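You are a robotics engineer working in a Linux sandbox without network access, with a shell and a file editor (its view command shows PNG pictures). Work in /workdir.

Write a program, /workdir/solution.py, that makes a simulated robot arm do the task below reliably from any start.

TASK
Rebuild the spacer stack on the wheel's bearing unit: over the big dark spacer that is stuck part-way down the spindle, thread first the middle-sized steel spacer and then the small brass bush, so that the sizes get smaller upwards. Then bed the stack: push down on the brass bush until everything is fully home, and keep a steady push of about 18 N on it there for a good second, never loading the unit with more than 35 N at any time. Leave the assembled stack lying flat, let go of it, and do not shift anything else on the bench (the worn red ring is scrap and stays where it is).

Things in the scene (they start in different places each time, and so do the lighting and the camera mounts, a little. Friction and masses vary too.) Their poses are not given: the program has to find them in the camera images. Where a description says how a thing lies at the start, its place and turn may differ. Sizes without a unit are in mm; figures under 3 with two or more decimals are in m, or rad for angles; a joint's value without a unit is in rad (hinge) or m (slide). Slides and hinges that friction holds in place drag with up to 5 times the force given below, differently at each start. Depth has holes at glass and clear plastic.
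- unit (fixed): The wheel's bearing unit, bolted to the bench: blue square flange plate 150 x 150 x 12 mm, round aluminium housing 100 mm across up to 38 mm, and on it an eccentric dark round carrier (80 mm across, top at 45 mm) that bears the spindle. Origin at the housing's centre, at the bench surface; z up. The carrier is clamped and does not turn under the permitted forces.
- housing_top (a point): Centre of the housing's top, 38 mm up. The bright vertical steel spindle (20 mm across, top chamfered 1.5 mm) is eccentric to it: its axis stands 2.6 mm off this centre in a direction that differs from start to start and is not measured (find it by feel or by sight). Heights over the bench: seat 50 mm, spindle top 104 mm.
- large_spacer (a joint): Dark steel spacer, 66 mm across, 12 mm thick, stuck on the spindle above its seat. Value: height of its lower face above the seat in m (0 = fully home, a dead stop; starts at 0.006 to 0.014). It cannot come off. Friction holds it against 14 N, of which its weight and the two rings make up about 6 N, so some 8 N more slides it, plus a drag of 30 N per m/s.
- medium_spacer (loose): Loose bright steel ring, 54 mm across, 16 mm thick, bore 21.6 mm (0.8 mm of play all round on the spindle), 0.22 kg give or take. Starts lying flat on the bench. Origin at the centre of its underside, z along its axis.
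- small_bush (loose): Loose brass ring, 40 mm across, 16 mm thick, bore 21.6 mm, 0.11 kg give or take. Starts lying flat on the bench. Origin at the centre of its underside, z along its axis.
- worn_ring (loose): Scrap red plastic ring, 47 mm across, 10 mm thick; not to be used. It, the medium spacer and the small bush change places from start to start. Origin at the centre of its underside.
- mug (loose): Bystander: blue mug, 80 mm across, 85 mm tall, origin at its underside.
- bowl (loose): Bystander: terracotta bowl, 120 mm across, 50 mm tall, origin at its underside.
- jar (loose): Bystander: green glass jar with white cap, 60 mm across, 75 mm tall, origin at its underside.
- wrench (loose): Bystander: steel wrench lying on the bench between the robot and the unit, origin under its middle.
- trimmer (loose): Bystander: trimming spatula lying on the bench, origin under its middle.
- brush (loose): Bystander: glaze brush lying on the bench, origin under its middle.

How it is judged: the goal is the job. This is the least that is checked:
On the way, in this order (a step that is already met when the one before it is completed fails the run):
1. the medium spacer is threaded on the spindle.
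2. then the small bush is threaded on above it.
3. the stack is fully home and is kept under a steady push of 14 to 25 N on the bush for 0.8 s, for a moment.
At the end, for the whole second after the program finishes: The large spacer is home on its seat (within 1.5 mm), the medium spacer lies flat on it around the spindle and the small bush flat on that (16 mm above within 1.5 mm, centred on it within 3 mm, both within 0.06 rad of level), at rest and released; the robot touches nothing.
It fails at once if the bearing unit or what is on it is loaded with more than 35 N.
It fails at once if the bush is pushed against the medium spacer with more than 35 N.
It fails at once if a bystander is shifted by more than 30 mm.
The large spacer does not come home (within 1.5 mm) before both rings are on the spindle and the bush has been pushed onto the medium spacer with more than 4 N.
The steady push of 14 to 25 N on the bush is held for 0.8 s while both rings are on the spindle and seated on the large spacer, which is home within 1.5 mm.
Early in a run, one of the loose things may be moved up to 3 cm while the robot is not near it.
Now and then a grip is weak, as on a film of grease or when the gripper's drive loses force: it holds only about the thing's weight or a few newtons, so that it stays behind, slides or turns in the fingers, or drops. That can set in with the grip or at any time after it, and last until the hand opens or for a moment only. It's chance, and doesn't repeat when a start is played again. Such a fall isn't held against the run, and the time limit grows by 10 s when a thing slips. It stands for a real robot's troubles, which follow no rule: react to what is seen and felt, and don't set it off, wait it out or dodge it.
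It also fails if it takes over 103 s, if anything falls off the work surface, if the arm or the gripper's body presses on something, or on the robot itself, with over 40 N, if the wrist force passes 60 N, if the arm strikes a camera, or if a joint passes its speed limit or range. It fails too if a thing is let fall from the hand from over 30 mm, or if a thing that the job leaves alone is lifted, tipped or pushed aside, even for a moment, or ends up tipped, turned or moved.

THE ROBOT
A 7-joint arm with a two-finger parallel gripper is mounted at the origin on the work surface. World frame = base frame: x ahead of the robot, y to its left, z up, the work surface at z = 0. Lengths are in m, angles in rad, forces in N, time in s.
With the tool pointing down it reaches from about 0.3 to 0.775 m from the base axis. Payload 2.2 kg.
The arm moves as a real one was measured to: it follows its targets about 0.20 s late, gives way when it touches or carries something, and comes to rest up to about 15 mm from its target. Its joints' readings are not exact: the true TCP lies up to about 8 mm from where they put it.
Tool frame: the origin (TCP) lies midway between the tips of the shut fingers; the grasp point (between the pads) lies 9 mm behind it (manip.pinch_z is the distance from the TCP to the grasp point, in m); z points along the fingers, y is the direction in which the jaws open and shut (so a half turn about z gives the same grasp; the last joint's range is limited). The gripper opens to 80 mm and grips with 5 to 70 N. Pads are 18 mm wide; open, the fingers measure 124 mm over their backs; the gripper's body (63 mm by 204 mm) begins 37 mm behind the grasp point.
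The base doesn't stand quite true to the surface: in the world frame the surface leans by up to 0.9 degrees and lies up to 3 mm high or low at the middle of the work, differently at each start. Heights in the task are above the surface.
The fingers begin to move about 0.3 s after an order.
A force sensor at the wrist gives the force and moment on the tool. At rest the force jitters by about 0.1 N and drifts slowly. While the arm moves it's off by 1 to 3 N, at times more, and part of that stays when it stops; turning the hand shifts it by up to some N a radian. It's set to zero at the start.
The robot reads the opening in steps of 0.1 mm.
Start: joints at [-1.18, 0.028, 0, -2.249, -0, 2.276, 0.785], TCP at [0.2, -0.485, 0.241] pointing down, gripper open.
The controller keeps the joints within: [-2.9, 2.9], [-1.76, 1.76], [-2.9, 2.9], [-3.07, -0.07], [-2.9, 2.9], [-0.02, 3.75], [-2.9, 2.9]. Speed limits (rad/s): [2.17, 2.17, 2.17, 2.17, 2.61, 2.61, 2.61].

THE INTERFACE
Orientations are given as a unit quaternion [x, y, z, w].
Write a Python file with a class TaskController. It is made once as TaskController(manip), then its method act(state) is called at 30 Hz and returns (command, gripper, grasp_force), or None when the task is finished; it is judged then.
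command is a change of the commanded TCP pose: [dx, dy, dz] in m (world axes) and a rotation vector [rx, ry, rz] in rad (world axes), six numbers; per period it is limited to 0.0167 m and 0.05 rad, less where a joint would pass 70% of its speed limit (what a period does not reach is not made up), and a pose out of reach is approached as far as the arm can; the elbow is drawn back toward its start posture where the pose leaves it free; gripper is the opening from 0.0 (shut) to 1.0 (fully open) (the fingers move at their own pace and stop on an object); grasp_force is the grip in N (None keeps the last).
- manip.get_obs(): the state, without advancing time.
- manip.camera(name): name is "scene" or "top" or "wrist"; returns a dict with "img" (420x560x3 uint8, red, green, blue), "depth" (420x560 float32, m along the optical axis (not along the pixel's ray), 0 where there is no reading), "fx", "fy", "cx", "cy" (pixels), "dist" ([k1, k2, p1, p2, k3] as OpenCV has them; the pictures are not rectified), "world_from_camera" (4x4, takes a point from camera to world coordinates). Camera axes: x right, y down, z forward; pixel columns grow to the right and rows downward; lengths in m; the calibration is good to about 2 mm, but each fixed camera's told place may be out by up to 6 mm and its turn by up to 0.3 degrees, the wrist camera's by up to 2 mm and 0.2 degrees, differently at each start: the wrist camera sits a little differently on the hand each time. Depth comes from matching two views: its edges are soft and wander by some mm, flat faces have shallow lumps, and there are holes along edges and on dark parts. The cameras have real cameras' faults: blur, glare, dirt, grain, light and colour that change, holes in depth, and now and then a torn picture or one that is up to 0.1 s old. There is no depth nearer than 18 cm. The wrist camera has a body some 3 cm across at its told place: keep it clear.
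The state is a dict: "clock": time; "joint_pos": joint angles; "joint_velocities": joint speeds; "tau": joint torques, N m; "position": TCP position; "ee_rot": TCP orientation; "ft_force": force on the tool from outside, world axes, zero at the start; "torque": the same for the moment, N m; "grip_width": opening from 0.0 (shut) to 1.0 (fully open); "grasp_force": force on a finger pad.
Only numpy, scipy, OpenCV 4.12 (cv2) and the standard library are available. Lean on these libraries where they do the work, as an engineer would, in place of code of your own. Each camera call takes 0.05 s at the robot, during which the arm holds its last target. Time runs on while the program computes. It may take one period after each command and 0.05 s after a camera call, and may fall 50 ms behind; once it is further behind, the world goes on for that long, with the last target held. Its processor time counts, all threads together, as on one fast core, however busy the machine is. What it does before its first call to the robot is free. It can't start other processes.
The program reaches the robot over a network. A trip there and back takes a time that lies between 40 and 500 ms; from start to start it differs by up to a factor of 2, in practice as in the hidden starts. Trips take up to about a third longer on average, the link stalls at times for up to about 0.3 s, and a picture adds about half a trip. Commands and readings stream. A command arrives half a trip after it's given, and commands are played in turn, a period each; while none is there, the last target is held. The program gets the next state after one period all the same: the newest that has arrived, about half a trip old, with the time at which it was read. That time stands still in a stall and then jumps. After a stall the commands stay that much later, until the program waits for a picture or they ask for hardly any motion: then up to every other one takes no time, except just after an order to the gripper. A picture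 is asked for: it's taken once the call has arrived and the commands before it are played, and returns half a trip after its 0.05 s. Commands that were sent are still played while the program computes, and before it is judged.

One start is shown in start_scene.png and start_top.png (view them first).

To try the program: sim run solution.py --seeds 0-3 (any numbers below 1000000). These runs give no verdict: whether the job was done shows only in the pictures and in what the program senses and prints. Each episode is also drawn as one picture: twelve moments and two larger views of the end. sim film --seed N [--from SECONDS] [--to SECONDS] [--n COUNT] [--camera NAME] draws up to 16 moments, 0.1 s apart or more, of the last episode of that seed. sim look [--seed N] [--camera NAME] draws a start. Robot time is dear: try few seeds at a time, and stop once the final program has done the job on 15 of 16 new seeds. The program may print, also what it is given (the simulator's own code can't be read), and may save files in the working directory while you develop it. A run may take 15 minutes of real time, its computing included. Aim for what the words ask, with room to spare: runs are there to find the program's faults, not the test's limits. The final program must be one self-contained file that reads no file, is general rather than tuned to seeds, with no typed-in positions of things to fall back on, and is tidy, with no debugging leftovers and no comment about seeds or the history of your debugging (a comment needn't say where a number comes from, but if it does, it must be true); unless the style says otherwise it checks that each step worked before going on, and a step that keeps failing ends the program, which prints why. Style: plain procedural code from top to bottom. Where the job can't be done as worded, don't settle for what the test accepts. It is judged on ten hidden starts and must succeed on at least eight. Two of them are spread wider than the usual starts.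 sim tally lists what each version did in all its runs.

View /workdir/start_scene.png

View /workdir/start_top.png

```bash
cd /workdir; ls -la; sim --help; sim run --help; sim look --help; sim film --help; nproc; python3 -V
```

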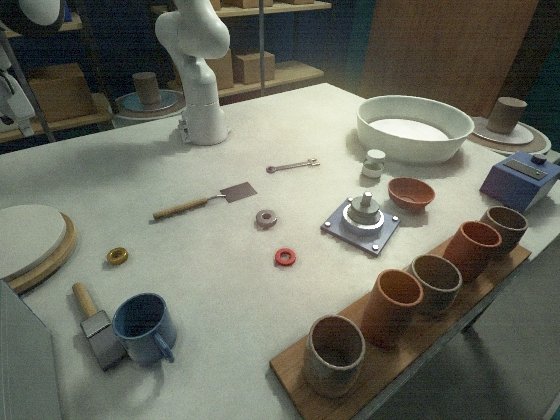

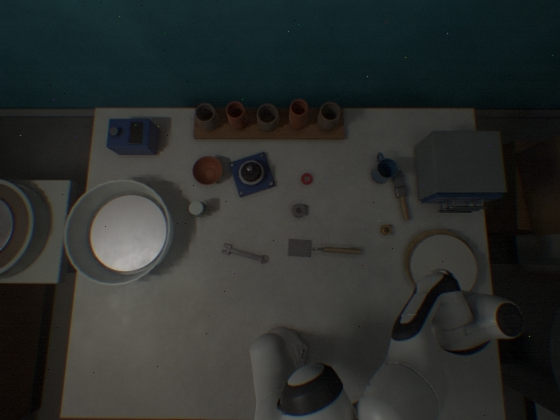

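```text
total 696
drwxr-xr-x  3 agent agent   4096 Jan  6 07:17 .
drwxr-xr-x 23 root  root    4096 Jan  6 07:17 ..
drwxr-xr-x  2 agent agent   4096 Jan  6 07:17 pics
-rw-r--r--  1 agent agent 444259 Jan  1  1970 start_scene.png
-rw-r--r--  1 agent agent 251107 Jan  1  1970 start_top.png
usage: sim [-h] {run,look,film,tally} ...

positional arguments:
  {run,look,film,tally}

options:
  -h, --help            show this help message and exit
usage: sim run [-h] [--seeds SEEDS] [--film] program

positional arguments:
  program

options:
  -h, --help     show this help message and exit
  --seeds SEEDS
  --film
usage: sim look [-h] [--seed SEED] [--camera CAMERA]

options:
  -h, --help       show this help message and exit
  --seed SEED
  --camera CAMERA
usage: sim film [-h] [--seed SEED] [--from START] [--to STOP] [--n N]
                [--camera CAMERA]

options:
  -h, --help       show this help message and exit
  --seed SEED
  --from START
  --to STOP
  --n N
  --camera CAMERA
4
Python 3.13.15
```

```bash
cd /workdir; mkdir -p dev; cat > dev/probe.py <<'E'
import numpy as np, pickle, time
from scipy.spatial.transform import Rotation as R
class TaskController:
    def __init__(s, manip):
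        s.m=manip; s.g=s.run(); s.log=[]; s.pics=[]
        print([a for a in dir(manip) if not a.startswith('_')], manip.pinch_z)
    def act(s, st):
        s.st=st; s.log.append(st)
        try: return next(s.g)
        except StopIteration:
            pickle.dump((s.log,s.pics),open('/workdir/dev/probe_%d.pkl'%(int(time.time()*10)%100000),'wb')); return None
    def pic(s,n):
        c=s.m.camera(n); s.pics.append((n,c,s.m.get_obs()))
    def mv(s,d,T):
        n=int(T*30); u=np.linspace(0,1,n+1); u=u*u*u*(10-15*u+6*u*u)
        for k in np.diff(u): yield (np.array(d)*k,1.0,None)
        for k in range(30): yield (np.zeros(6),1.0,None)
        print(s.st['clock'],s.st['position'],s.st['ft_force'], R.from_quat(s.st['ee_rot']).as_rotvec())
    def run(s):
        print(s.st)
        for n in ('scene','top','wrist'): s.pic(n)
        yield from s.mv([.28,.3,.04,0,0,1.18],2.5); s.pic('wrist')
        yield from s.mv([.0,.2,0,0,0,0],1.5); s.pic('wrist')
        yield from s.mv([.05,.1,-.09,0,0,0],1.5); s.pic('wrist');s.pic('scene');s.pic('top')
E
sim run dev/probe.py --seeds 0-1; ls dev pics; for s in 2 3 4 5; do sim look --seed $s --camera scene; done
```

```text
seed 0: ran (11.91 s)
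  peaks (forces smoothed over 0.04 s; joint_speed as a share of its limit): {'wrist_N': 0.89, 'joint_speed': 0.19}
  printed:
    ['MotionError', 'camera', 'get_obs', 'pinch_z'] 0.0088
    {'clock': 0.0, 'joint_pos': array([-1.18010147e+00,  2.93397061e-02,  1.19165532e-04, -2.24858024e+00,
           -1.59105017e-07,  2.27619367e+00,  7.85403083e-01]), 'joint_velocities': array([-2.12849045e-03, -9.65100508e-04, -1.54319690e-03,  7.91277253e-04,
            1.31629917e-03,  3.22878414e-03,  5.06864712e-06]), 'tau': array([-9.12848353e-02, -2.92149915e+01, -5.27085393e-02,  2.10802671e+01,
            4.81010115e-01,  2.31431100e+00,  2.27678523e-02]), 'position': array([ 0.19994936, -0.48530523,  0.24034601]), 'ee_rot': array([ 8.30943617e-01, -5.56355965e-01, -7.16281285e-04, -4.81608528e-04]), 'ft_force': array([0., 0., 0.]), 'torque': array([-0.00170309, -0.00110162, -0.00256172]), 'grasp_force': 0.0, 'grip_width': 1.000136645962733}
    4.2167 [ 0.47774776 -0.18350356  0.27763492] [-6.09728407 -2.24123386 -0.15291668] [ 3.13656013 -0.02438795  0.01634037]
    6.9833 [0.48512038 0.01343211 0.27701275] [-6.16034103 -2.32391867 -0.00899942] [ 3.14082663e+00  2.36947765e-02 -3.14056417e-03]
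    9.75 [0.52370663 0.11320789 0.18952813] [-6.2520327  -2.84865479  0.13945336] [-3.13506127 -0.01206388  0.02224688]
seed 1: ran (11.52 s)
  peaks (forces smoothed over 0.04 s; joint_speed as a share of its limit): {'wrist_N': 0.89, 'joint_speed': 0.19}
  printed:
    ['MotionError', 'camera', 'get_obs', 'pinch_z'] 0.0088
    {'clock': 0.0, 'joint_pos': array([-1.18009961e+00,  2.93358642e-02,  1.00372732e-04, -2.24858203e+00,
            4.96653558e-07,  2.27619687e+00,  7.85399249e-01]), 'joint_velocities': array([-0.00179431, -0.00031344,  0.00258464,  0.00204926,  0.00159198,
            0.0013907 ,  0.00088553]), 'tau': array([ 3.47645132e-01, -2.92939073e+01,  3.75317941e-01,  2.10431813e+01,
            4.78906163e-01,  2.30828426e+00,  2.23941767e-02]), 'position': array([ 0.19994129, -0.48530891,  0.24034754]), 'ee_rot': array([ 8.30939858e-01, -5.56361584e-01, -7.14111209e-04, -4.80134567e-04]), 'ft_force': array([0., 0., 0.]), 'torque': array([ 0.00252793, -0.00578379,  0.00171119]), 'grasp_force': 0.0, 'grip_width': 1.000136645962733}
    4.0917 [ 0.47775242 -0.18349751  0.27763096] [ 1.42216887  4.61649646 -0.19133214] [ 3.13671925 -0.02438556  0.01643771]
    6.8083 [0.48509941 0.01348232 0.27703826] [ 1.42746826  4.54375976 -0.17410633] [ 3.14116853e+00  2.34996006e-02 -3.06883292e-03]
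    9.525 [0.52372134 0.11318123 0.18950795] [ 1.35741965  4.2353028  -0.0810534 ] [-3.13529871 -0.01206843  0.02221357]
seed 0 drawn, picture: /workdir/pics/film_2_0.png
seed 1 drawn, picture: /workdir/pics/film_2_1.png
2 run
dev:
probe.py
probe_98861.pkl
probe_98864.pkl

pics:
film_2_0.png
film_2_1.png
picture: /workdir/pics/look_1.png
picture: /workdir/pics/look_2.png
picture: /workdir/pics/look_3.png
picture: /workdir/pics/look_4.png
```

```bash
cd /workdir; cat > dev/v.py <<'E'
import pickle,sys,cv2,numpy as np
np.set_printoptions(precision=4,suppress=True,linewidth=150)
log,pics=pickle.load(open(sys.argv[1],'rb'))
ims=[]
for n,c,o in pics:
    print(n,{k:c[k] for k in c if k not in('img','depth')},o['position'],o['clock'])
    if n=='wrist':
        d=c['depth']; v=d[d>0]
        ims.append(np.vstack([c['img'][...,::-1],cv2.applyColorMap(np.clip((d-np.percentile(v,2))/(np.percentile(v,98)-np.percentile(v,2))*255,0,255).astype('u1'),cv2.COLORMAP_JET)]))
cv2.imwrite('dev/v.png',np.hstack(ims[-3:]))
E
python3 dev/v.py dev/probe_98861.pkl; python3 -c "
import cv2,numpy as np
a=[cv2.imread('pics/look_%d.png'%i) for i in (1,2,3,4)];print(a[0].shape)
cv2.imwrite('dev/l.png',np.vstack([np.hstack(a[:2]),np.hstack(a[2:])]))"; python3 -c "import matplotlib"
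```

View /workdir/dev/v.png

View /workdir/dev/l.png

```text
scene {'fx': 296.97499999999997, 'fy': 296.17, 'cx': 276.90125, 'cy': 203.38375, 'dist': array([ 0.057, -0.05 ,  0.   ,  0.   ,  0.   ]), 'world_from_camera': array([[ 0.6237,  0.4967, -0.6036,  0.9673],
       [ 0.7816, -0.3874,  0.4889, -0.3849],
       [ 0.009 , -0.7766, -0.6299,  0.5295],
       [ 0.    ,  0.    ,  0.    ,  1.    ]])} [ 0.1999 -0.4853  0.2403] 0.1917
top {'fx': 307.7666666666667, 'fy': 307.7666666666667, 'cx': 283.56, 'cy': 205.73166666666668, 'dist': array([0., 0., 0., 0., 0.]), 'world_from_camera': array([[-0.0073, -0.9854,  0.1699,  0.3326],
       [-1.    ,  0.0083,  0.0052, -0.0381],
       [-0.0065, -0.1699, -0.9854,  1.1884],
       [ 0.    ,  0.    ,  0.    ,  1.    ]])} [ 0.1999 -0.4853  0.2403] 0.4583
wrist {'fx': 342.46625, 'fy': 341.97625, 'cx': 279.59625, 'cy': 205.88625000000002, 'dist': array([-0.0549,  0.062 ,  0.0002, -0.    , -0.021 ]), 'world_from_camera': array([[-0.9249, -0.361 , -0.1195,  0.2431],
       [-0.3803,  0.8784,  0.2897, -0.5398],
       [ 0.0004,  0.3133, -0.9496,  0.3313],
       [ 0.    ,  0.    ,  0.    ,  1.    ]])} [ 0.1999 -0.4853  0.2403] 0.7167
wrist {'fx': 342.46625, 'fy': 341.97625, 'cx': 279.59625, 'cy': 205.88625000000002, 'dist': array([-0.0549,  0.062 ,  0.0002, -0.    , -0.021 ]), 'world_from_camera': array([[-0.0163, -0.9533, -0.3016,  0.5437],
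       [-0.9999,  0.0169,  0.0006, -0.165 ],
       [ 0.0045,  0.3015, -0.9534,  0.3693],
       [ 0.    ,  0.    ,  0.    ,  1.    ]])} [ 0.4778 -0.1834  0.2776] 4.4833
wrist {'fx': 342.46625, 'fy': 341.97625, 'cx': 279.59625, 'cy': 205.88625000000002, 'dist': array([-0.0549,  0.062 ,  0.0002, -0.    , -0.021 ]), 'world_from_camera': array([[ 0.0138, -0.9495, -0.3135,  0.5516],
       [-0.9999, -0.0132, -0.004 ,  0.0337],
       [-0.0004,  0.3135, -0.9496,  0.368 ],
       [ 0.    ,  0.    ,  0.    ,  1.    ]])} [0.485  0.0138 0.2771] 7.25
wrist {'fx': 342.46625, 'fy': 341.97625, 'cx': 279.59625, 'cy': 205.88625000000002, 'dist': array([-0.0549,  0.062 ,  0.0002, -0.    , -0.021 ]), 'world_from_camera': array([[ 0.0069, -0.9457, -0.325 ,  0.5915],
       [-1.    , -0.0082,  0.0026,  0.1322],
       [-0.0051,  0.325 , -0.9457,  0.2797],
       [ 0.    ,  0.    ,  0.    ,  1.    ]])} [0.5238 0.113  0.1895] 10.0167
scene {'fx': 296.97499999999997, 'fy': 296.17, 'cx': 276.90125, 'cy': 203.38375, 'dist': array([ 0.057, -0.05 ,  0.   ,  0.   ,  0.   ]), 'world_from_camera': array([[ 0.6237,  0.4967, -0.6036,  0.9673],
       [ 0.7816, -0.3874,  0.4889, -0.3849],
       [ 0.009 , -0.7766, -0.6299,  0.5295],
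       [ 0.    ,  0.    ,  0.    ,  1.    ]])} [0.5238 0.1131 0.1895] 10.2833
top {'fx': 307.7666666666667, 'fy': 307.7666666666667, 'cx': 283.56, 'cy': 205.73166666666668, 'dist': array([0., 0., 0., 0., 0.]), 'world_from_camera': array([[-0.0073, -0.9854,  0.1699,  0.3326],
       [-1.    ,  0.0083,  0.0052, -0.0381],
       [-0.0065, -0.1699, -0.9854,  1.1884],
       [ 0.    ,  0.    ,  0.    ,  1.    ]])} [0.5238 0.113  0.1895] 10.5417
(420, 560, 3)
Traceback (most recent call last):
  File "<string>", line 1, in <module>
    import matplotlib
ModuleNotFoundError: No module named 'matplotlib'
```

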